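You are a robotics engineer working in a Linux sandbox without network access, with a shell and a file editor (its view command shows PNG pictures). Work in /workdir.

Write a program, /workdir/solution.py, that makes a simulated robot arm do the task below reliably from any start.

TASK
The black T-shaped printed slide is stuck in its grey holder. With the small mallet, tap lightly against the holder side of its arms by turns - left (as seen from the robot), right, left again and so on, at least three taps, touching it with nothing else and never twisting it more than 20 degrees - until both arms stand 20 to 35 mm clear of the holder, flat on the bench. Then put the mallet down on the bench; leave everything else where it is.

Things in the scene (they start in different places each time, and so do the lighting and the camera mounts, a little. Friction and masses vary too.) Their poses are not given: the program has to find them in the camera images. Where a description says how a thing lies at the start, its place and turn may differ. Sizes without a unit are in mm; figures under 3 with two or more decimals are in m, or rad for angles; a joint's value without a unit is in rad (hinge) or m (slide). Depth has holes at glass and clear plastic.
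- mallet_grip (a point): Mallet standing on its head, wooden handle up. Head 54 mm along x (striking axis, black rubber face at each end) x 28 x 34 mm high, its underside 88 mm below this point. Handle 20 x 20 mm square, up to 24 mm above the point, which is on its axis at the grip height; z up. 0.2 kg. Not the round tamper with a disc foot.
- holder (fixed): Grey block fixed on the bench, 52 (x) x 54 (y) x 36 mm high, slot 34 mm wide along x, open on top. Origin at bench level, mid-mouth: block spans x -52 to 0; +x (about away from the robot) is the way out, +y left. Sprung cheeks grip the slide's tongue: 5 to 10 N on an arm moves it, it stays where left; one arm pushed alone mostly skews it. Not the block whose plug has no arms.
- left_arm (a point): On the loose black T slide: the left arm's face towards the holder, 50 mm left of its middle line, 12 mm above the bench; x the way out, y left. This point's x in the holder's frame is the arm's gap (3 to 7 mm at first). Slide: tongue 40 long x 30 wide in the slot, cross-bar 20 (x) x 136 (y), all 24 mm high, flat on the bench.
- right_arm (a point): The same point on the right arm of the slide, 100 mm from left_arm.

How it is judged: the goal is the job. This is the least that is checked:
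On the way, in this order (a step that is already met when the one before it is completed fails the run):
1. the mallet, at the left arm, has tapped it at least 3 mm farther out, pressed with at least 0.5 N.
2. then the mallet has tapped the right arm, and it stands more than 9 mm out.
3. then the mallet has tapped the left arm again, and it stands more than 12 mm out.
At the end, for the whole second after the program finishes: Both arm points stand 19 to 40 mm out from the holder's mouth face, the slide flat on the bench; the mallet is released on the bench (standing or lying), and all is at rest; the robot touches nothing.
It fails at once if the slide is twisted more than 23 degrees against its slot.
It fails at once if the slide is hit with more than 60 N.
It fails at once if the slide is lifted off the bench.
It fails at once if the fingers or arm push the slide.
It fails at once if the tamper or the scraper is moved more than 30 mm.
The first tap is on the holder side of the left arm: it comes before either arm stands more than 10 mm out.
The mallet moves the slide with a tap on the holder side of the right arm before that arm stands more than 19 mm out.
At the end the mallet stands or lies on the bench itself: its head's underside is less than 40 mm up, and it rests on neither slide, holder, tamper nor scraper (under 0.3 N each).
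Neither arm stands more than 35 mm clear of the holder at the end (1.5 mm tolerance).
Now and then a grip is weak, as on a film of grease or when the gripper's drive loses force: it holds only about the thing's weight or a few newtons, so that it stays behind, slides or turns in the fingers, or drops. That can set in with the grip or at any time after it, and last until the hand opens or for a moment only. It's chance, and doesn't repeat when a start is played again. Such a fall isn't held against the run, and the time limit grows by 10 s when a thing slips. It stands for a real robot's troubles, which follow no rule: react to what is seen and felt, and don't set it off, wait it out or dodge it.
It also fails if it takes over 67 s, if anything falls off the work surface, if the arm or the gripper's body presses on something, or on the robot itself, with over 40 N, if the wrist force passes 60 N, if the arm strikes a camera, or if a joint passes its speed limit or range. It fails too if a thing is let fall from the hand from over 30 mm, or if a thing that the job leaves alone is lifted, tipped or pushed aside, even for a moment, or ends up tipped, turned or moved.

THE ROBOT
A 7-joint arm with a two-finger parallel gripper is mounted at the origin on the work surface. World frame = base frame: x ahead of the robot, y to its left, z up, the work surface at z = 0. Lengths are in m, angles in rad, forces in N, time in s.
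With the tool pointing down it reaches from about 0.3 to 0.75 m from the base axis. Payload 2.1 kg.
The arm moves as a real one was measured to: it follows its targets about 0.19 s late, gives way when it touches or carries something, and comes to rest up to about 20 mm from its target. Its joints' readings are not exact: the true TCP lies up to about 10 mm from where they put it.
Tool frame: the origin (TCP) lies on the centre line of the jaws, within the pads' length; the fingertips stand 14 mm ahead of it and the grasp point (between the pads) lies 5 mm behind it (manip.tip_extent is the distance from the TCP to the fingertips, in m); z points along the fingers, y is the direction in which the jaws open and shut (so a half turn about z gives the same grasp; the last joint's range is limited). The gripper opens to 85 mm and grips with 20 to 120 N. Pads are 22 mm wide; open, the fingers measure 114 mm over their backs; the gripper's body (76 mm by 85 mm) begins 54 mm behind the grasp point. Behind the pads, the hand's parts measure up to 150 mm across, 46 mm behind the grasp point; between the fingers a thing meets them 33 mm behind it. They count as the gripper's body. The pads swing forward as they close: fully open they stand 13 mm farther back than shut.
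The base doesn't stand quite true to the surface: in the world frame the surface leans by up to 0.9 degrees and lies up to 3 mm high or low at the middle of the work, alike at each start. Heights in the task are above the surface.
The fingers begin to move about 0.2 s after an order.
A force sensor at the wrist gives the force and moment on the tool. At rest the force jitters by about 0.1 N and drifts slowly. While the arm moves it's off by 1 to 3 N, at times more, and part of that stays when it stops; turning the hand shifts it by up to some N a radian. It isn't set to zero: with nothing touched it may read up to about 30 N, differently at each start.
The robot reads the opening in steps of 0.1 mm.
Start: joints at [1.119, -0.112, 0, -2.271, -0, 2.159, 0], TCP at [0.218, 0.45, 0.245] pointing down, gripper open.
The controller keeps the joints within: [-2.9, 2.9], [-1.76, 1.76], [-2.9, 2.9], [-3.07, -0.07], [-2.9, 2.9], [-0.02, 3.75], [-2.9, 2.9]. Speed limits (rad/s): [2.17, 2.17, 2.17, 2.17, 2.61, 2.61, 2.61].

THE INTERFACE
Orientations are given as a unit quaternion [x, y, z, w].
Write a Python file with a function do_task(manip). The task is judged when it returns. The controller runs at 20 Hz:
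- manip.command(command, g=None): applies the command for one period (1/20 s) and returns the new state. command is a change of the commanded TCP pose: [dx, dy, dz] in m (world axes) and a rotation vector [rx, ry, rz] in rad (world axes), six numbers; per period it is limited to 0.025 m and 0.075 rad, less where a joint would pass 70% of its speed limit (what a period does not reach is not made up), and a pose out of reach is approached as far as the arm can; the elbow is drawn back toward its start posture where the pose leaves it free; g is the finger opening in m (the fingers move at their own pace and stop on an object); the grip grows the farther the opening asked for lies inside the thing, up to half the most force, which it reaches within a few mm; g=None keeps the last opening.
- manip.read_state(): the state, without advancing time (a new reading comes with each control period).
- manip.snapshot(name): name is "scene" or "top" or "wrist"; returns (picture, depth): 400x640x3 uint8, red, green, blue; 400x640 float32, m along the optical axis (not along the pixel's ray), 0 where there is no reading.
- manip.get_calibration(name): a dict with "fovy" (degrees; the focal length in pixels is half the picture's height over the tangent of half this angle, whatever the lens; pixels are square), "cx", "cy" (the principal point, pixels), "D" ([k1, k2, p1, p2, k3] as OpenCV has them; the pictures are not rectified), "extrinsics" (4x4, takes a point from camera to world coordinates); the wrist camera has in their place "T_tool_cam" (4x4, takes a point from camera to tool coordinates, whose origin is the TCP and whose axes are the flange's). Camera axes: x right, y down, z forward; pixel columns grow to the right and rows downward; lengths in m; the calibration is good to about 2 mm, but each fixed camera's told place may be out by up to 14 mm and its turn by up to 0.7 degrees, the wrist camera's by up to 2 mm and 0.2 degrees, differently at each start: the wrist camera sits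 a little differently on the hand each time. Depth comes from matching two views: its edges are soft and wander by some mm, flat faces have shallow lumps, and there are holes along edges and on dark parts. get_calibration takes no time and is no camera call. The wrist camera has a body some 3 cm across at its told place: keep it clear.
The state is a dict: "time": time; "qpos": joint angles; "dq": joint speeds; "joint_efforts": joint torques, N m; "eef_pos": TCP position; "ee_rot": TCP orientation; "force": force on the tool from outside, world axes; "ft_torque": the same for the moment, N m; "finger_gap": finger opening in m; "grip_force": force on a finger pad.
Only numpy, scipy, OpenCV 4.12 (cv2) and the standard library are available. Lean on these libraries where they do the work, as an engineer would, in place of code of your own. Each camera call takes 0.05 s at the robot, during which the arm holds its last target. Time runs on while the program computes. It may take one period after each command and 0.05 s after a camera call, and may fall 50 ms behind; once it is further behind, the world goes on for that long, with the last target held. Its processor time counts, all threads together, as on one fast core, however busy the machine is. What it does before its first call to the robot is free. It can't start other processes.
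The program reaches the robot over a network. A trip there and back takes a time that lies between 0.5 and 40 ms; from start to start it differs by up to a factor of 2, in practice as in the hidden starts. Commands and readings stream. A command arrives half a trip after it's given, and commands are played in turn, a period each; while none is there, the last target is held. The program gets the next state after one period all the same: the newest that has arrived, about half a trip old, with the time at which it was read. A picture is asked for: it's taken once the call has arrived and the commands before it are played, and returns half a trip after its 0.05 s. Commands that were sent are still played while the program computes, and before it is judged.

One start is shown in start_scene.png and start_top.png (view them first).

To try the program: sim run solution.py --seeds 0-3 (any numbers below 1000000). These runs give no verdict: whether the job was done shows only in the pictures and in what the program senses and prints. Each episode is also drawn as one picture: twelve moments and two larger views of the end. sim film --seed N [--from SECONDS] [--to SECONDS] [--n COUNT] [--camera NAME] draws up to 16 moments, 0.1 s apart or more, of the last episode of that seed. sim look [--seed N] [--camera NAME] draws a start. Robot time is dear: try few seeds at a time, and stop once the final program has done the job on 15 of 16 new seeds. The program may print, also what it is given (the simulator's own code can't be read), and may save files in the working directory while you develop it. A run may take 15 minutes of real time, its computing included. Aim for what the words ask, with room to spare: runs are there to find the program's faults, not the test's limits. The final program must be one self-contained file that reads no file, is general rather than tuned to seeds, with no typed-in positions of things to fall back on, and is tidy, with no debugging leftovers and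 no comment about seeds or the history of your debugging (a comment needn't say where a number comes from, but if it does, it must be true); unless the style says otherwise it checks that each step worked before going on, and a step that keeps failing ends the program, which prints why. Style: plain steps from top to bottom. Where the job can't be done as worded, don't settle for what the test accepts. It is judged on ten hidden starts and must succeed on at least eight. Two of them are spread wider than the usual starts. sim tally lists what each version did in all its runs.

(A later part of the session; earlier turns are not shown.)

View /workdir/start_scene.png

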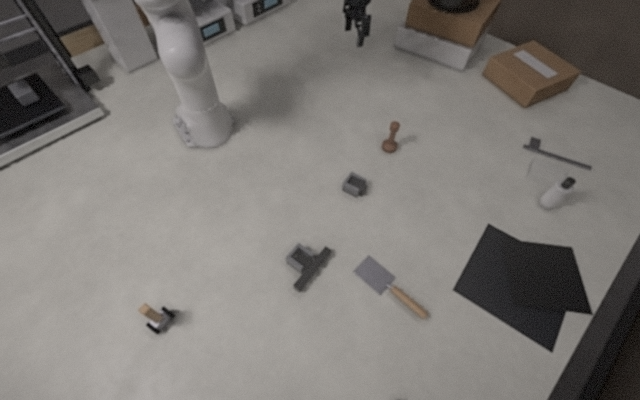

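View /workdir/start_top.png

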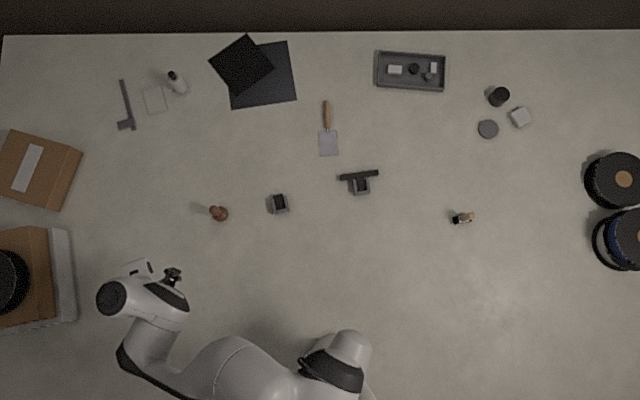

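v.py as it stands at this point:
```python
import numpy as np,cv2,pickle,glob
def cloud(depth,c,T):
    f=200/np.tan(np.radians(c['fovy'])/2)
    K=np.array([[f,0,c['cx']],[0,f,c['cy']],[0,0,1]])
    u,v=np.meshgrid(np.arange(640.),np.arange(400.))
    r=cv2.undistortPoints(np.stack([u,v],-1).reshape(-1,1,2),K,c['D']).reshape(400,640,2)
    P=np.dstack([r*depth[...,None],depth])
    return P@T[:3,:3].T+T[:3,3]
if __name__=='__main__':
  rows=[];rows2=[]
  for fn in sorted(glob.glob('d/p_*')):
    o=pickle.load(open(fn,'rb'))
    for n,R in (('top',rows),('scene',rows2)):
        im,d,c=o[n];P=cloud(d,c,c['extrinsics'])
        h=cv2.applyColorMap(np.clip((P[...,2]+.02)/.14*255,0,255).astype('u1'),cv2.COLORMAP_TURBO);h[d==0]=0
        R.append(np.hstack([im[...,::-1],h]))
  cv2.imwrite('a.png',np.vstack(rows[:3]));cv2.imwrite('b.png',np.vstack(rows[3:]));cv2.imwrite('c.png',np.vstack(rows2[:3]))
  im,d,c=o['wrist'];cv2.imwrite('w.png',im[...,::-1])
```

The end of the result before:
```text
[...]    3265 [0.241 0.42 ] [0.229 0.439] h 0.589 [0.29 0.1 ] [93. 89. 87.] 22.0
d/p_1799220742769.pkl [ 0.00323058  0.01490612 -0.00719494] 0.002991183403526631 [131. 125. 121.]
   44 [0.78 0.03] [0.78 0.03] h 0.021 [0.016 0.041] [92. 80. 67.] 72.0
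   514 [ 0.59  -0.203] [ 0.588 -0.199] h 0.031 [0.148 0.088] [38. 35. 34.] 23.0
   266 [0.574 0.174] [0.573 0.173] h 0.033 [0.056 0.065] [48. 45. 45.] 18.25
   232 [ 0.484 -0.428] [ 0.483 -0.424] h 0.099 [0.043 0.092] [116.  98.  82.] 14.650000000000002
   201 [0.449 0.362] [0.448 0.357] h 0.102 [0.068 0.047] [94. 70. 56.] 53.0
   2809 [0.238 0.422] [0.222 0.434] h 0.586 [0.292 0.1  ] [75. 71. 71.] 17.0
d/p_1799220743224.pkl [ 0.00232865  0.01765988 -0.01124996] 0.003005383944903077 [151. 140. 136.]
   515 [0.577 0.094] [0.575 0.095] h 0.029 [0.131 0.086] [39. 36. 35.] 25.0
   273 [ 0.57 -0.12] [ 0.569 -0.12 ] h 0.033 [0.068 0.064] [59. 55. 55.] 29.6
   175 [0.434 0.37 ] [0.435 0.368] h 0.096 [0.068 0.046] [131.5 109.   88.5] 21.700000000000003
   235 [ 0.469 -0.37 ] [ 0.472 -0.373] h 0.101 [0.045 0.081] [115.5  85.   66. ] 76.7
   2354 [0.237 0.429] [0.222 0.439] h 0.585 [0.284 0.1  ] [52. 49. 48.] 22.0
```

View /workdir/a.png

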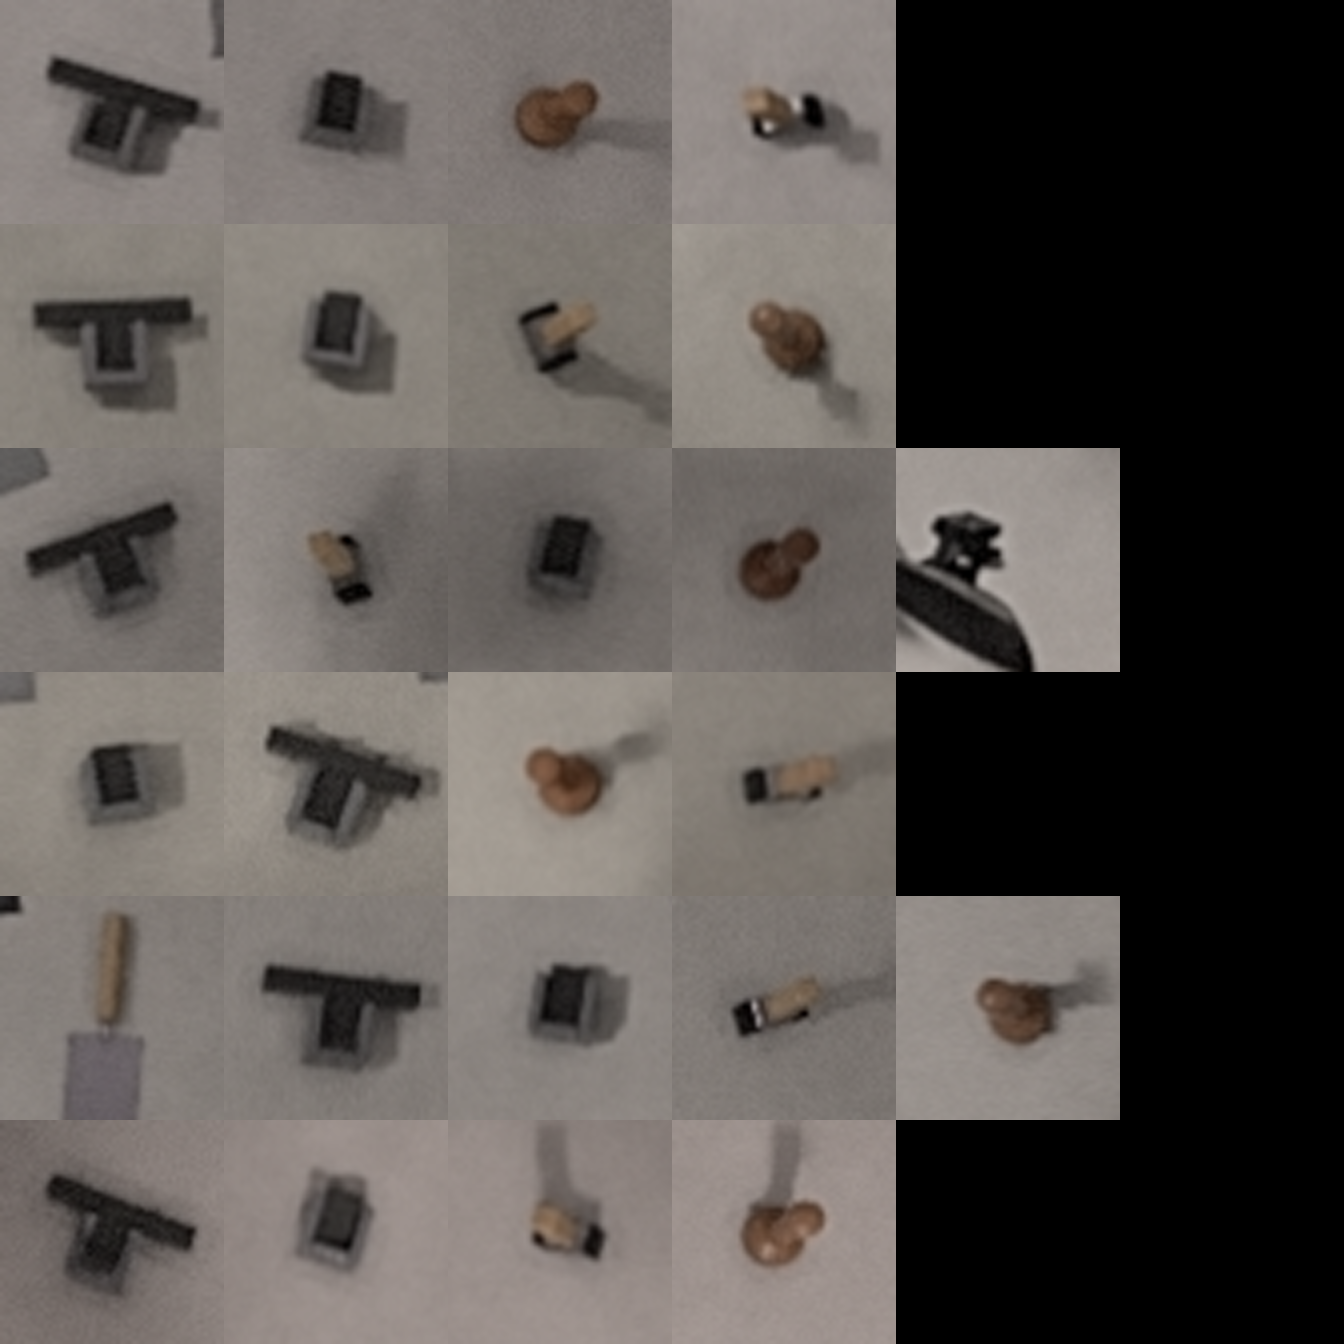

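```bash
cd /workdir; cat > probe2.py <<'E'
import numpy as np, pickle, time,cv2
from scipy import ndimage as ni
from scipy.spatial.transform import Rotation as Rot
def cloud(depth,c,T):
    f=200/np.tan(np.radians(c['fovy'])/2)
    K=np.array([[f,0,c['cx']],[0,f,c['cy']],[0,0,1]])
    u,v=np.meshgrid(np.arange(640.),np.arange(400.))
    r=cv2.undistortPoints(np.stack([u,v],-1).reshape(-1,1,2),K,c['D']).reshape(400,640,2)
    P=np.dstack([r*depth[...,None],depth])
    return P@T[:3,:3].T+T[:3,3]
def down(yaw): return Rot.from_euler('z',yaw)*Rot.from_euler('x',np.pi)
def do_task(manip):
    log=[];pics=[]
    im,d=manip.snapshot('top');c=manip.get_calibration('top');P=cloud(d,c,c['extrinsics'])
    top=(im,d,c)
    r=np.hypot(P[...,0],P[...,1])
    zone=(d>0)&(P[...,0]>.2)&(r<.8)&(abs(P[...,1])<.6)
    m=zone&(abs(P[...,2])<.04)
    A=np.dstack([P[...,0],P[...,1],np.ones_like(d)])
    for t in (.015,.008,.006):
        k=np.linalg.lstsq(A[m],P[...,2][m],rcond=None)[0];h=P[...,2]-A@k;m=zone&(abs(h)<t)
    lab,n=ni.label(ni.binary_closing(zone&(h>.012),iterations=2))
    tall=[];low=[]
    for i in range(1,n+1):
        b=(lab==i)&(d>0)
        if b.sum()<100:continue
        H=np.percentile(h[b],95)
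        if H<.05: low.append((-b.sum(),P[b][:,:2].mean(0)))
        elif H<.15: tall.append((np.percentile(im[b].max(1),5),P[b&(h>.08)][:,:2].mean(0)))
    M=min(tall,key=lambda t:t[0])[1];T=min(low,key=lambda t:t[0])[1]
    s=manip.read_state();cp=s['eef_pos'].copy();cr=Rot.from_quat(s['ee_rot'])
    def step(p,R,g=None):
        nonlocal cp,cr,s
        s=manip.command(np.r_[p-cp,(R*cr.inv()).as_rotvec()],g);cp=p;cr=R
        log.append((p.copy(),R.as_quat(),s))
    def move(p,R,T,hold=.8):
        p0=cp.copy();R0=cr;rv=(R*R0.inv()).as_rotvec();n=int(T*20)
        for i in range(1,n+1):
            a=.5-.5*np.cos(np.pi*i/n);step(p0+a*(p-p0),Rot.from_rotvec(a*rv)*R0)
        for i in range(int(hold*20)):step(cp,cr)
    def snap():
        pics.append(manip.snapshot('wrist')+(manip.get_calibration('wrist'),manip.read_state()))
    y=np.arctan2(M[1],M[0])+.9
    move(np.r_[M,.19],down(y),2.5);snap()
    move(np.r_[M,.15],down(y),.6);snap()
    move(np.r_[T-[.06,0],.17],down(np.pi/2),2.5);snap()
    b=np.r_[T-[.06,0],.1]
    move(b,down(np.pi/2),1);snap()
    for dv in ([0,.05,0],[.005,.05,0],[.01,.05,0],[.02,.05,0],[.015,.05,0],[-.05,.05,0],[-.05,-.05,0],[0,-.05,0],[0,-.05,.005],[0,-.05,.01],[0,-.05,0]):
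        move(b+dv,down(np.pi/2),.5,1.)
        if dv[0]==0 and dv[2]==0: snap()
    pickle.dump(dict(log=log,pics=pics,top=top),open('d/q_%d.pkl'%(int(time.time()*1000)),'wb'))
E
sim run probe2.py --seeds 0-1; cat > t2.py <<'E'
from v import *
from scipy.spatial.transform import Rotation as Rot
np.set_printoptions(precision=1,suppress=True,linewidth=200)
for j,fn in enumerate(sorted(glob.glob('d/q_*'))):
    o=pickle.load(open(fn,'rb'));rows=[]
    for im,d,c,s in o['pics']:
        T=np.eye(4);T[:3,:3]=Rot.from_quat(s['ee_rot']).as_matrix();T[:3,3]=s['eef_pos']
        P=cloud(d,c,T@c['T_tool_cam'])
        h=cv2.applyColorMap(np.clip((P[...,2]+.02)/.14*255,0,255).astype('u1'),cv2.COLORMAP_TURBO);h[d==0]=0
        rows.append(np.hstack([im[...,::-1],h]))
    cv2.imwrite('ab'[j]+'.png',np.vstack([rows[i] for i in (0,1,4,5)]))
    if j==0:
      for i,(p,q,s) in enumerate(o['log']):
        if i%3==0: print(round(s['time'],2),p*1e3,(s['eef_pos']-p)*1e3,np.degrees((Rot.from_quat(s['ee_rot'])*Rot.from_quat(q).inv()).as_rotvec()),s['force'])
E
python3 t2.py
```

View /workdir/a.png

View /workdir/b.png

```text
seed 0: ran (28.37 s, 0.12 s of it while the program computed)
  peaks (forces smoothed over 0.04 s; joint_speed as a share of its limit): {'wrist_N': 2.53, 'joint_speed': 0.56}
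seed 1: ran (28.35 s, 0.11 s of it while the program computed)
  peaks (forces smoothed over 0.04 s; joint_speed as a share of its limit): {'wrist_N': 2.47, 'joint_speed': 0.25}
seed 0 drawn, picture: /workdir/pics/film_8_0.png
seed 1 drawn, picture: /workdir/pics/film_8_1.png
2 run
0.23 [218.5 449.4 243.5] [-0.3  0.1  0.1] [-0. -0. -0.] [ 0.8 -6.4 -2.9]
0.38 [223.5 448.4 242.7] [-5.4  1.1  0.8] [-0.   0.  -0.3] [ 0.8 -6.3 -2.9]
0.53 [234.4 446.2 241. ] [-15.3   2.8   2.4] [-0.   0.  -1.2] [ 0.5 -5.5 -2.4]
0.68 [250.8 442.9 238.4] [-26.6   3.3   3.5] [-0.1  0.2 -2.1] [-0.1 -5.6 -3.3]
0.82 [272.  438.6 235.1] [-36.2   2.4   3.9] [-0.2  0.3 -2.7] [ 0.1 -6.  -3.1]
0.97 [297.5 433.4 231.1] [-43.    1.6   4.5] [-0.1  0.4 -3.2] [ 1.6 -6.4 -3.2]
1.12 [326.1 427.6 226.6] [-47.8   1.7   5.6] [-0.1  0.4 -3.6] [ 0.  -6.1 -3.2]
1.27 [357.  421.3 221.8] [-51.2   1.8   6.5] [-0.1  0.3 -3.8] [ 1.2 -4.8 -1.7]
1.43 [389.1 414.9 216.8] [-53.    1.3   7.1] [-0.2  0.1 -3.9] [ 3.6 -4.8 -3.7]
1.57 [421.1 408.4 211.8] [-53.1   0.4   7.4] [-0.5 -0.2 -3.9] [ 0.6 -4.4 -4.3]
1.73 [452.  402.1 206.9] [-52.1   0.1   7.2] [-0.5 -0.3 -3.8] [-0.3 -6.1 -2.9]
1.88 [480.7 396.3 202.4] [-49.1   0.2   6.5] [-0.3 -0.5 -3.6] [ 1.5 -4.6 -0.7]
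2.02 [506.1 391.2 198.4] [-44.    0.5   5.2] [-0.1 -0.8 -3.4] [ 0.9 -5.9 -3.5]
2.17 [527.4 386.8 195.1] [-37.    0.3   3.4] [ 0.  -1.2 -3.1] [ 3.6 -3.8 -3.2]
2.33 [543.7 383.5 192.5] [-29.4  -1.3   1.5] [-0.1 -1.3 -2.7] [ 2.1 -5.6 -2.3]
2.48 [554.6 381.3 190.8] [-20.9  -3.2  -0. ] [-0.2 -1.3 -2.2] [ 1.8 -5.9 -3.3]
2.62 [559.7 380.3 190.1] [-12.1  -4.5  -1.7] [-0.4 -1.4 -1.7] [ 1.8 -5.1 -2. ]
2.77 [560.  380.2 190. ] [-4.4 -4.7 -3.3] [-0.4 -1.3 -1.3] [ 1.3 -5.7 -2.1]
2.92 [560.  380.2 190. ] [-1.8 -3.5 -4.1] [-0.3 -1.2 -1.1] [ 1.1 -5.7 -2.7]
3.08 [560.  380.2 190. ] [-2.  -2.  -3.9] [-0.2 -1.1 -1. ] [ 1.2 -5.7 -2.8]
3.23 [560.  380.2 190. ] [-2.3 -1.  -3.6] [-0. -1. -1.] [ 1.8 -5.6 -2.9]
3.38 [560.  380.2 190. ] [-2.5 -0.7 -3.6] [ 0.1 -0.9 -1. ] [ 1.2 -5.5 -2.8]
3.61 [560.  380.2 189.3] [-2.7 -0.4 -3. ] [ 0.3 -0.8 -1. ] [ 1.5 -5.3 -3. ]
3.76 [560.  380.2 180. ] [-2.8 -0.2  6.1] [ 0.3 -0.7 -1. ] [ 1.6 -5.5 -3.2]
3.91 [560.  380.2 164.8] [-3.6 -0.3 18. ] [ 0.3 -0.5 -1. ] [ 0.4 -5.5 -2.2]
4.06 [560.  380.2 152.7] [-5.3 -1.4 19.5] [-0.2  0.2 -1. ] [ 2.  -5.1 -2.4]
4.21 [560.  380.2 150. ] [-4.7 -1.1  7.8] [-0.4  0.5 -1. ] [ 2.1 -6.1 -3.2]
4.36 [560.  380.2 150. ] [-4.2 -0.8 -2.1] [-0.5  0.7 -1. ] [ 2.1 -5.6 -2.9]
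4.51 [560.  380.2 150. ] [-4.2 -0.5 -3.7] [-0.4  0.8 -1. ] [ 1.6 -5.7 -2.6]
4.66 [560.  380.2 150. ] [-4.2 -0.2 -3.7] [-0.3  0.8 -1. ] [ 1.6 -6.  -3. ]
4.81 [560.  380.2 150. ] [-4.3 -0.  -3.8] [-0.2  0.8 -1. ] [ 1.4 -5.6 -2.7]
4.96 [560.  380.2 150. ] [-4.4  0.2 -3.8] [-0.2  0.9 -1. ] [ 1.2 -5.9 -2.8]
5.19 [559.9 375.8 150.2] [-4.3  4.6 -4. ] [-0.1  0.9 -1. ] [ 1.4 -5.7 -2.3]
5.34 [559.6 362.8 150.7] [-3.1 16.4 -4.6] [-0.2  0.9 -1.2] [ 0.9 -5.6 -2.8]
5.49 [559.1 341.6 151.6] [ 0.9 31.5 -6.3] [-0.2  0.8 -1.5] [ 1.9 -4.7 -2.8]
5.64 [558.5 312.9 152.7] [ 5.1 44.5 -9.6] [-0.2  0.8 -1.7] [ 2.8 -4.5 -3.5]
5.79 [557.6 277.8 154.1] [  8.3  54.5 -11.1] [-0.1  0.9 -1.8] [ 1.6 -4.4 -3.9]
5.94 [556.7 237.6 155.7] [ 10.3  62.1 -10.9] [-0.1  1.  -1.8] [ 0.9 -5.  -3.6]
6.09 [555.7 193.6 157.5] [ 11.6  66.4 -10.2] [-0.1  1.1 -1.9] [ 1.8 -4.1 -2.5]
6.24 [554.6 147.4 159.4] [12.  68.  -9.8] [-0.2  1.1 -1.9] [ 1.  -3.5 -1.4]
6.39 [553.5 100.6 161.3] [11.6 67.3 -9.5] [-0.3  1.2 -1.9] [ 1.  -3.8 -3.1]
6.54 [552.5  55.  163.1] [10.4 64.5 -9.1] [-0.3  1.2 -1.9] [ 1.2 -4.2 -2.8]
6.69 [551.5  12.1 164.8] [ 8.7 60.  -8.6] [-0.2  1.3 -1.9] [-0.2 -7.6 -0.9]
6.84 [550.6 -26.6 166.4] [ 6.8 53.9 -8. ] [-0.2  1.3 -1.8] [ 1.4 -4.3 -5.6]
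6.99 [549.8 -59.7 167.7] [ 5.2 46.1 -7.4] [-0.2  1.3 -1.7] [ 1.4 -5.9 -3.3]
7.14 [549.2 -86.  168.8] [ 3.9 37.  -7.1] [-0.2  1.2 -1.6] [ 1.5 -4.1 -2.4]
7.29 [ 548.8 -104.5  169.5] [ 1.1 26.9 -7.6] [-0.2  1.1 -1.4] [ 1.7 -7.8 -3.3]
7.44 [ 548.6 -114.7  169.9] [-2.  16.4 -8. ] [-0.2  1.2 -1.3] [ 1.3 -5.4 -1.8]
7.59 [ 548.5 -116.7  170. ] [-4.1  5.5 -7.8] [-0.2  1.1 -1.1] [ 1.1 -6.1 -3.2]
7.74 [ 548.5 -116.7  170. ] [-4.6  0.  -7.2] [-0.2  1.  -1.1] [ 1.5 -6.2 -1.9]
7.89 [ 548.5 -116.7  170. ] [-4.3  0.5 -7.2] [-0.1  1.  -1.1] [ 1.7 -5.6 -2.9]
8.04 [ 548.5 -116.7  170. ] [-4.   2.  -7.3] [-0.   1.  -0.9] [ 1.5 -5.7 -2.8]
8.19 [ 548.5 -116.7  170. ] [-3.9  2.5 -7.5] [ 0.1  1.  -0.9] [ 1.6 -5.1 -2.7]
8.34 [ 548.5 -116.7  170. ] [-3.8  2.5 -7.5] [ 0.2  1.  -0.9] [ 1.9 -5.7 -2.5]
8.57 [ 548.5 -116.7  166.2] [-3.7  2.6 -3.8] [ 0.3  1.  -1. ] [ 1.3 -5.5 -2.7]
8.72 [ 548.5 -116.7  155.6] [-3.7  2.9  6.7] [ 0.4  1.  -1. ] [ 1.4 -5.5 -2.8]
8.87 [ 548.5 -116.7  140.5] [-3.1  2.9 20.1] [ 0.4  0.9 -0.9] [ 1.1 -5.9 -1.8]
9.02 [ 548.5 -116.7  124.2] [-2.7  2.5 26.2] [ 0.3  0.8 -1. ] [ 1.2 -6.3 -3.1]
9.17 [ 548.5 -116.7  110.3] [-3.2  2.1 23.1] [ 0.1  0.9 -0.9] [ 1.3 -5.5 -2.9]
9.32 [ 548.5 -116.7  101.7] [-3.6  1.7 14.5] [-0.1  1.1 -0.9] [ 1.7 -5.3 -3.5]
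9.47 [ 548.5 -116.7  100. ] [-3.6  1.4  3.8] [-0.1  1.2 -0.9] [ 1.3 -5.  -3.6]
9.62 [ 548.5 -116.7  100. ] [-3.4  1.4 -1.5] [-0.1  1.3 -0.9] [ 1.3 -5.2 -2.8]
9.77 [ 548.5 -116.7  100. ] [-3.1  1.5 -1.8] [-0.   1.2 -0.9] [ 1.7 -5.4 -2.2]
9.92 [ 548.5 -116.7  100. ] [-3.   1.7 -1.9] [ 0.   1.2 -0.9] [ 1.2 -5.6 -2.7]
10.07 [ 548.5 -116.7  100. ] [-2.9  1.9 -2. ] [ 0.1  1.1 -0.9] [ 1.5 -5.4 -2.9]
10.22 [ 548.5 -116.7  100. ] [-2.9  2.1 -2. ] [ 0.2  1.1 -0.9] [ 1.8 -5.7 -2.8]
10.45 [ 548.5 -106.4  100. ] [-2.8 -8.  -2.1] [ 0.3  1.1 -0.9] [ 1.7 -5.5 -2.4]
10.6 [548.5 -84.  100. ] [ -2.  -26.3  -2.2] [ 0.4  1.1 -0.6] [ 2.8 -6.5 -3. ]
10.75 [548.5 -67.9 100. ] [ -0.1 -27.5  -3.3] [0.8 1.1 0.3] [ 1.6 -5.6 -3.8]
10.9 [548.5 -66.7 100. ] [ 1.4 -8.3 -5.2] [1.  1.1 0.7] [ 1.7 -4.2 -1.9]
11.05 [548.5 -66.7 100. ] [ 2.   2.3 -6.1] [1.1 1.1 0.8] [ 1.2 -4.4 -2.5]
11.2 [548.5 -66.7 100. ] [ 1.9  2.6 -6.2] [1.1 1.1 0.8] [ 1.8 -5.5 -2.8]
11.35 [548.5 -66.7 100. ] [ 2.   2.6 -6.2] [1.1 1.1 0.8] [ 1.9 -5.4 -3.2]
11.5 [548.5 -66.7 100. ] [ 2.   2.6 -6.2] [1.1 1.1 0.8] [ 1.7 -5.5 -3. ]
11.65 [548.5 -66.7 100. ] [ 2.   2.6 -6.2] [1.1 1.1 0.8] [ 1.8 -5.7 -3. ]
11.8 [548.5 -66.7 100. ] [ 2.   2.5 -6.2] [1.1 1.1 0.8] [ 1.7 -5.9 -3. ]
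12.03 [549.5 -66.7 100. ] [ 0.9  2.4 -6.2] [1.1 1.1 0.8] [ 2.  -5.9 -2.9]
12.18 [551.8 -66.7 100. ] [-1.3  2.4 -6.2] [1.1 1.1 0.8] [ 1.7 -5.8 -3.1]
12.33 [553.4 -66.7 100. ] [-2.8  2.3 -6.2] [1.  1.1 0.8] [ 1.8 -6.  -2.8]
12.48 [553.5 -66.7 100. ] [-2.8  2.3 -6.1] [1.  1.1 0.8] [ 1.4 -5.8 -2.6]
12.63 [553.5 -66.7 100. ] [-2.8  2.2 -6.1] [1.  1.1 0.8] [ 1.5 -5.7 -2.3]
12.78 [553.5 -66.7 100. ] [-2.8  2.2 -6.1] [1.  1.1 0.8] [ 1.4 -5.5 -2.6]
12.93 [553.5 -66.7 100. ] [-2.8  2.2 -6.1] [1.  1.1 0.8] [ 1.5 -5.5 -2.7]
13.08 [553.5 -66.7 100. ] [-2.8  2.1 -6.1] [1.  1.1 0.8] [ 1.5 -5.5 -2.6]
13.23 [553.5 -66.7 100. ] [-2.8  2.1 -6.1] [0.9 1.1 0.8] [ 1.5 -5.7 -2.5]
13.38 [553.5 -66.7 100. ] [-2.8  2.2 -6.1] [0.9 1.1 0.8] [ 1.6 -5.3 -2.5]
13.53 [554.5 -66.7 100. ] [-3.8  2.2 -6.1] [0.9 1.1 0.8] [ 1.6 -5.5 -2.3]
13.68 [556.8 -66.7 100. ] [-6.   2.3 -6.1] [0.9 1.1 0.8] [ 1.8 -5.6 -2.7]
13.83 [558.4 -66.7 100. ] [-7.5  2.5 -6.1] [0.9 1.1 0.8] [ 1.9 -5.7 -3. ]
13.98 [558.5 -66.7 100. ] [-6.7  2.7 -5.4] [0.9 1.  0.8] [ 1.6 -5.2 -2.5]
14.13 [558.5 -66.7 100. ] [-6.   2.7 -4.9] [0.9 0.9 0.8] [ 1.5 -5.3 -2.8]
14.28 [558.5 -66.7 100. ] [-5.9  2.7 -4.9] [0.9 0.9 0.8] [ 1.6 -5.2 -2.6]
14.43 [558.5 -66.7 100. ] [-5.9  2.7 -4.9] [0.9 0.9 0.8] [ 1.6 -5.4 -3. ]
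14.58 [558.5 -66.7 100. ] [-5.9  2.7 -4.9] [0.9 0.9 0.8] [ 1.3 -5.3 -2.9]
14.73 [558.5 -66.7 100. ] [-5.9  2.7 -4.9] [0.9 0.9 0.8] [ 1.4 -5.1 -2.8]
14.88 [558.5 -66.7 100. ] [-5.9  2.7 -4.9] [0.9 0.9 0.8] [ 1.6 -5.3 -2.9]
15.03 [560.6 -66.7 100. ] [-8.   2.7 -4.9] [0.9 0.9 0.8] [ 1.5 -5.4 -2.7]
15.18 [565.1 -66.7 100. ] [-11.8   2.7  -4.3] [0.9 0.8 0.8] [ 1.3 -5.7 -3.3]
15.33 [568.3 -66.7 100. ] [-12.3   2.8  -2.4] [0.9 0.5 0.8] [ 1.5 -5.8 -3.3]
15.48 [568.5 -66.7 100. ] [-8.9  3.  -0.6] [0.8 0.2 0.8] [ 1.6 -6.  -2.4]
15.63 [568.5 -66.7 100. ] [-7.   2.9 -0.7] [0.8 0.1 0.8] [ 1.3 -5.7 -3.2]
15.78 [568.5 -66.7 100. ] [-6.8  2.9 -1.3] [0.8 0.2 0.8] [ 1.1 -5.4 -3.3]
15.93 [568.5 -66.7 100. ] [-6.7  2.8 -1.5] [0.8 0.2 0.8] [ 1.1 -5.4 -2.9]
16.08 [568.5 -66.7 100. ] [-6.7  2.8 -1.5] [0.8 0.2 0.8] [ 1.2 -5.6 -3. ]
16.23 [568.5 -66.7 100. ] [-6.6  2.8 -1.4] [0.8 0.2 0.8] [ 1.1 -5.5 -2.9]
16.38 [568.5 -66.7 100. ] [-6.6  2.8 -1.4] [0.8 0.2 0.8] [ 1.2 -5.5 -2.9]
16.53 [567.5 -66.7 100. ] [-5.6  2.8 -1.4] [0.8 0.2 0.8] [ 1.2 -5.3 -3. ]
16.68 [565.2 -66.7 100. ] [-3.4  2.8 -1.4] [0.8 0.2 0.8] [ 1.2 -5.5 -2.8]
16.83 [563.6 -66.7 100. ] [-1.8  2.6 -1.4] [0.8 0.2 0.8] [ 1.1 -5.5 -3.2]
16.98 [563.5 -66.7 100. ] [-1.7  2.3 -1.4] [0.8 0.2 0.8] [ 1.1 -5.7 -2.6]
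17.13 [563.5 -66.7 100. ] [-1.7  2.1 -1.4] [0.8 0.2 0.7] [ 1.  -5.6 -2.7]
17.28 [563.5 -66.7 100. ] [-1.7  2.2 -1.4] [0.8 0.2 0.7] [ 1.5 -5.4 -2.7]
17.43 [563.5 -66.7 100. ] [-1.7  2.2 -1.4] [0.8 0.2 0.8] [ 1.2 -5.4 -2.7]
17.58 [563.5 -66.7 100. ] [-1.7  2.2 -1.4] [0.8 0.2 0.8] [ 1.5 -5.5 -2.8]
17.73 [563.5 -66.7 100. ] [-1.7  2.2 -1.5] [0.8 0.2 0.8] [ 1.2 -5.5 -2.7]
17.88 [563.5 -66.7 100. ] [-1.7  2.2 -1.5] [0.8 0.2 0.8] [ 1.3 -5.5 -2.6]
18.03 [550.1 -66.7 100. ] [11.7  2.2 -1.4] [0.8 0.2 0.8] [ 1.3 -5.5 -2.7]
18.18 [521.  -66.7 100. ] [37.4  1.9 -3.7] [0.9 0.5 0.7] [ 3.1 -5.1 -1.9]
18.33 [500.1 -66.7 100. ] [41.1  1.2 -9.5] [0.9 1.2 0.4] [ 4.3 -5.1 -3.3]
18.48 [498.5 -66.7 100. ] [ 18.9   0.9 -11.4] [1.  1.5 0.1] [ 0.1 -5.5 -2.3]
18.63 [498.5 -66.7 100. ] [ 5.3  1.7 -8.2] [1.  1.5 0. ] [ 1.1 -5.5 -2.9]
18.78 [498.5 -66.7 100. ] [ 2.   2.2 -5.4] [1.  1.3 0. ] [ 0.9 -5.2 -2.6]
18.93 [498.5 -66.7 100. ] [ 1.6  2.2 -5.2] [1.  1.2 0. ] [ 1.7 -5.8 -2.6]
19.08 [498.5 -66.7 100. ] [ 1.5  2.3 -5.4] [1.  1.2 0. ] [ 1.8 -5.8 -2.9]
19.23 [498.5 -66.7 100. ] [ 1.5  2.3 -5.4] [1.  1.2 0. ] [ 1.8 -6.  -3.1]
19.38 [498.5 -66.7 100. ] [ 1.5  2.3 -5.4] [1.  1.2 0. ] [ 1.7 -5.9 -2.8]
19.53 [498.5 -87.3 100. ] [ 1.4 22.8 -5.4] [1.  1.2 0. ] [ 2.  -5.8 -2.9]
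19.68 [ 498.5 -132.1  100. ] [ 0.8 60.8 -5.3] [ 0.9  1.2 -0.5] [ 0.2 -4.2 -2.7]
19.83 [ 498.5 -164.2  100. ] [-2.9 61.3 -4.1] [ 0.8  0.9 -0.9] [ 3.5 -4.6 -2.7]
19.98 [ 498.5 -166.7  100. ] [-6.3 19.  -0.4] [ 0.4  0.3 -1.2] [-1.1 -7.6 -2.3]
20.13 [ 498.5 -166.7  100. ] [-7.8 -1.5  0.2] [ 0.2  0.1 -1.4] [ 0.7 -6.7 -2.2]
20.28 [ 498.5 -166.7  100. ] [-7.1 -0.3 -1.1] [ 0.3  0.1 -1.2] [ 1.2 -5.2 -3. ]
20.43 [ 498.5 -166.7  100. ] [-6.5  1.7 -1.5] [ 0.3  0.2 -1. ] [ 1.8 -5.  -3.4]
20.58 [ 498.5 -166.7  100. ] [-6.3  2.2 -1.4] [ 0.3  0.2 -0.9] [ 1.4 -5.9 -2.7]
20.73 [ 498.5 -166.7  100. ] [-6.2  2.5 -1.4] [ 0.3  0.2 -0.9] [ 1.6 -5.9 -2.4]
20.88 [ 498.5 -166.7  100. ] [-6.1  2.9 -1.4] [ 0.3  0.2 -0.9] [ 1.3 -6.1 -2.9]
21.03 [ 508.8 -166.7  100. ] [-16.2   3.4  -1.4] [ 0.3  0.2 -0.8] [ 1.4 -5.7 -2.9]
21.18 [ 531.2 -166.7  100. ] [-33.9   3.5  -0.4] [ 0.3 -0.1 -0.6] [ 0.1 -5.4 -4.3]
21.33 [ 547.3 -166.7  100. ] [-33.7   3.1   1.6] [ 0.1 -0.7 -0.1] [ 1.4 -5.2 -2.9]
21.48 [ 548.5 -166.7  100. ] [-15.8   2.5   1.8] [ 0.1 -0.9  0.4] [ 2.3 -5.5 -3.6]
21.63 [ 548.5 -166.7  100. ] [-5.9  1.5 -1.1] [ 0.1 -0.8  0.6] [ 2.4 -5.9 -2.8]
21.78 [ 548.5 -166.7  100. ] [-3.9  0.9 -3.3] [ 0.1 -0.6  0.6] [ 1.9 -5.3 -3. ]
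21.93 [ 548.5 -166.7  100. ] [-3.8  0.9 -3.4] [ 0.1 -0.6  0.6] [ 1.5 -5.2 -2.8]
22.08 [ 548.5 -166.7  100. ] [-3.6  1.  -3.2] [ 0.1 -0.6  0.6] [ 1.7 -5.2 -2.8]
22.23 [ 548.5 -166.7  100. ] [-3.5  1.2 -3.2] [ 0.1 -0.6  0.7] [ 1.8 -5.5 -2.8]
22.38 [ 548.5 -166.7  100. ] [-3.4  1.5 -3.2] [ 0.1 -0.6  0.7] [ 1.5 -5.8 -2.6]
22.61 [ 548.5 -166.7  101. ] [-3.3  1.7 -4.2] [ 0.1 -0.6  0.7] [ 1.6 -5.4 -2.4]
22.76 [ 548.5 -166.7  103.3] [-3.2  1.8 -6.3] [ 0.1 -0.6  0.7] [ 1.6 -5.6 -2.4]
22.91 [ 548.5 -166.7  104.9] [-2.7  1.8 -7.1] [ 0.2 -0.6  0.7] [ 1.9 -5.2 -2.6]
23.06 [ 548.5 -166.7  105. ] [-1.9  1.7 -6.3] [ 0.2 -0.6  0.7] [ 1.3 -5.  -2.6]
23.21 [ 548.5 -166.7  105. ] [-1.6  1.6 -5.8] [ 0.2 -0.6  0.7] [ 1.7 -5.1 -2.6]
23.36 [ 548.5 -166.7  105. ] [-1.6  1.7 -5.8] [ 0.2 -0.6  0.7] [ 1.5 -5.  -2.6]
23.51 [ 548.5 -166.7  105. ] [-1.6  1.7 -5.8] [ 0.2 -0.6  0.7] [ 1.6 -5.2 -2.6]
23.66 [ 548.5 -166.7  105. ] [-1.6  1.7 -5.8] [ 0.2 -0.6  0.7] [ 1.6 -5.6 -2.6]
23.81 [ 548.5 -166.7  105. ] [-1.5  1.8 -5.8] [ 0.2 -0.6  0.7] [ 1.7 -5.4 -2.5]
23.96 [ 548.5 -166.7  105. ] [-1.5  1.8 -5.8] [ 0.3 -0.6  0.7] [ 1.8 -5.3 -2.9]
24.11 [ 548.5 -166.7  106. ] [-1.5  1.8 -6.8] [ 0.3 -0.6  0.7] [ 1.6 -5.2 -2.8]
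24.26 [ 548.5 -166.7  108.3] [-1.5  1.9 -9. ] [ 0.3 -0.6  0.7] [ 1.6 -5.3 -2.6]
24.41 [ 548.5 -166.7  109.9] [-1.   1.8 -9.8] [ 0.3 -0.5  0.7] [ 1.5 -5.2 -3.1]
24.56 [ 548.5 -166.7  110. ] [-0.2  1.6 -8.9] [ 0.3 -0.5  0.7] [ 1.4 -5.3 -2.9]
24.71 [ 548.5 -166.7  110. ] [ 0.2  1.5 -8.4] [ 0.3 -0.5  0.7] [ 1.6 -5.3 -3. ]
24.86 [ 548.5 -166.7  110. ] [ 0.2  1.5 -8.4] [ 0.4 -0.5  0.7] [ 1.7 -5.5 -2.5]
25.01 [ 548.5 -166.7  110. ] [ 0.1  1.6 -8.4] [ 0.4 -0.5  0.7] [ 2.  -5.5 -2.8]
25.16 [ 548.5 -166.7  110. ] [ 0.2  1.6 -8.4] [ 0.4 -0.5  0.7] [ 1.8 -5.3 -2.8]
25.31 [ 548.5 -166.7  110. ] [ 0.1  1.6 -8.4] [ 0.4 -0.5  0.7] [ 1.9 -5.5 -2.7]
25.46 [ 548.5 -166.7  110. ] [ 0.2  1.6 -8.4] [ 0.4 -0.5  0.7] [ 1.6 -5.4 -2.8]
25.61 [ 548.5 -166.7  107.9] [ 0.2  1.6 -6.3] [ 0.4 -0.5  0.7] [ 1.7 -5.1 -2.6]
25.76 [ 548.5 -166.7  103.5] [ 0.2  1.6 -1.9] [ 0.4 -0.5  0.7] [ 1.7 -5.5 -2.6]
25.91 [ 548.5 -166.7  100.2] [0.1 1.6 1.3] [ 0.4 -0.5  0.7] [ 1.8 -5.2 -2.8]
26.06 [ 548.5 -166.7  100. ] [-0.3  1.7  0.5] [ 0.4 -0.4  0.7] [ 2.8 -5.8 -2.8]
26.21 [ 548.5 -166.7  100. ] [-0.9  1.9 -1.1] [ 0.5 -0.3  0.7] [ 2.1 -5.1 -3.1]
26.36 [ 548.5 -166.7  100. ] [-1.1  1.9 -1.6] [ 0.5 -0.2  0.7] [ 1.9 -5.2 -3.1]
26.51 [ 548.5 -166.7  100. ] [-1.1  2.  -1.6] [ 0.5 -0.2  0.7] [ 1.5 -5.3 -2.8]
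26.66 [ 548.5 -166.7  100. ] [-1.1  2.  -1.6] [ 0.5 -0.2  0.7] [ 1.9 -5.6 -2.9]
26.81 [ 548.5 -166.7  100. ] [-1.1  2.  -1.6] [ 0.5 -0.2  0.7] [ 1.9 -5.6 -2.7]
26.96 [ 548.5 -166.7  100. ] [-1.1  2.  -1.6] [ 0.5 -0.2  0.7] [ 1.7 -5.6 -2.9]
```

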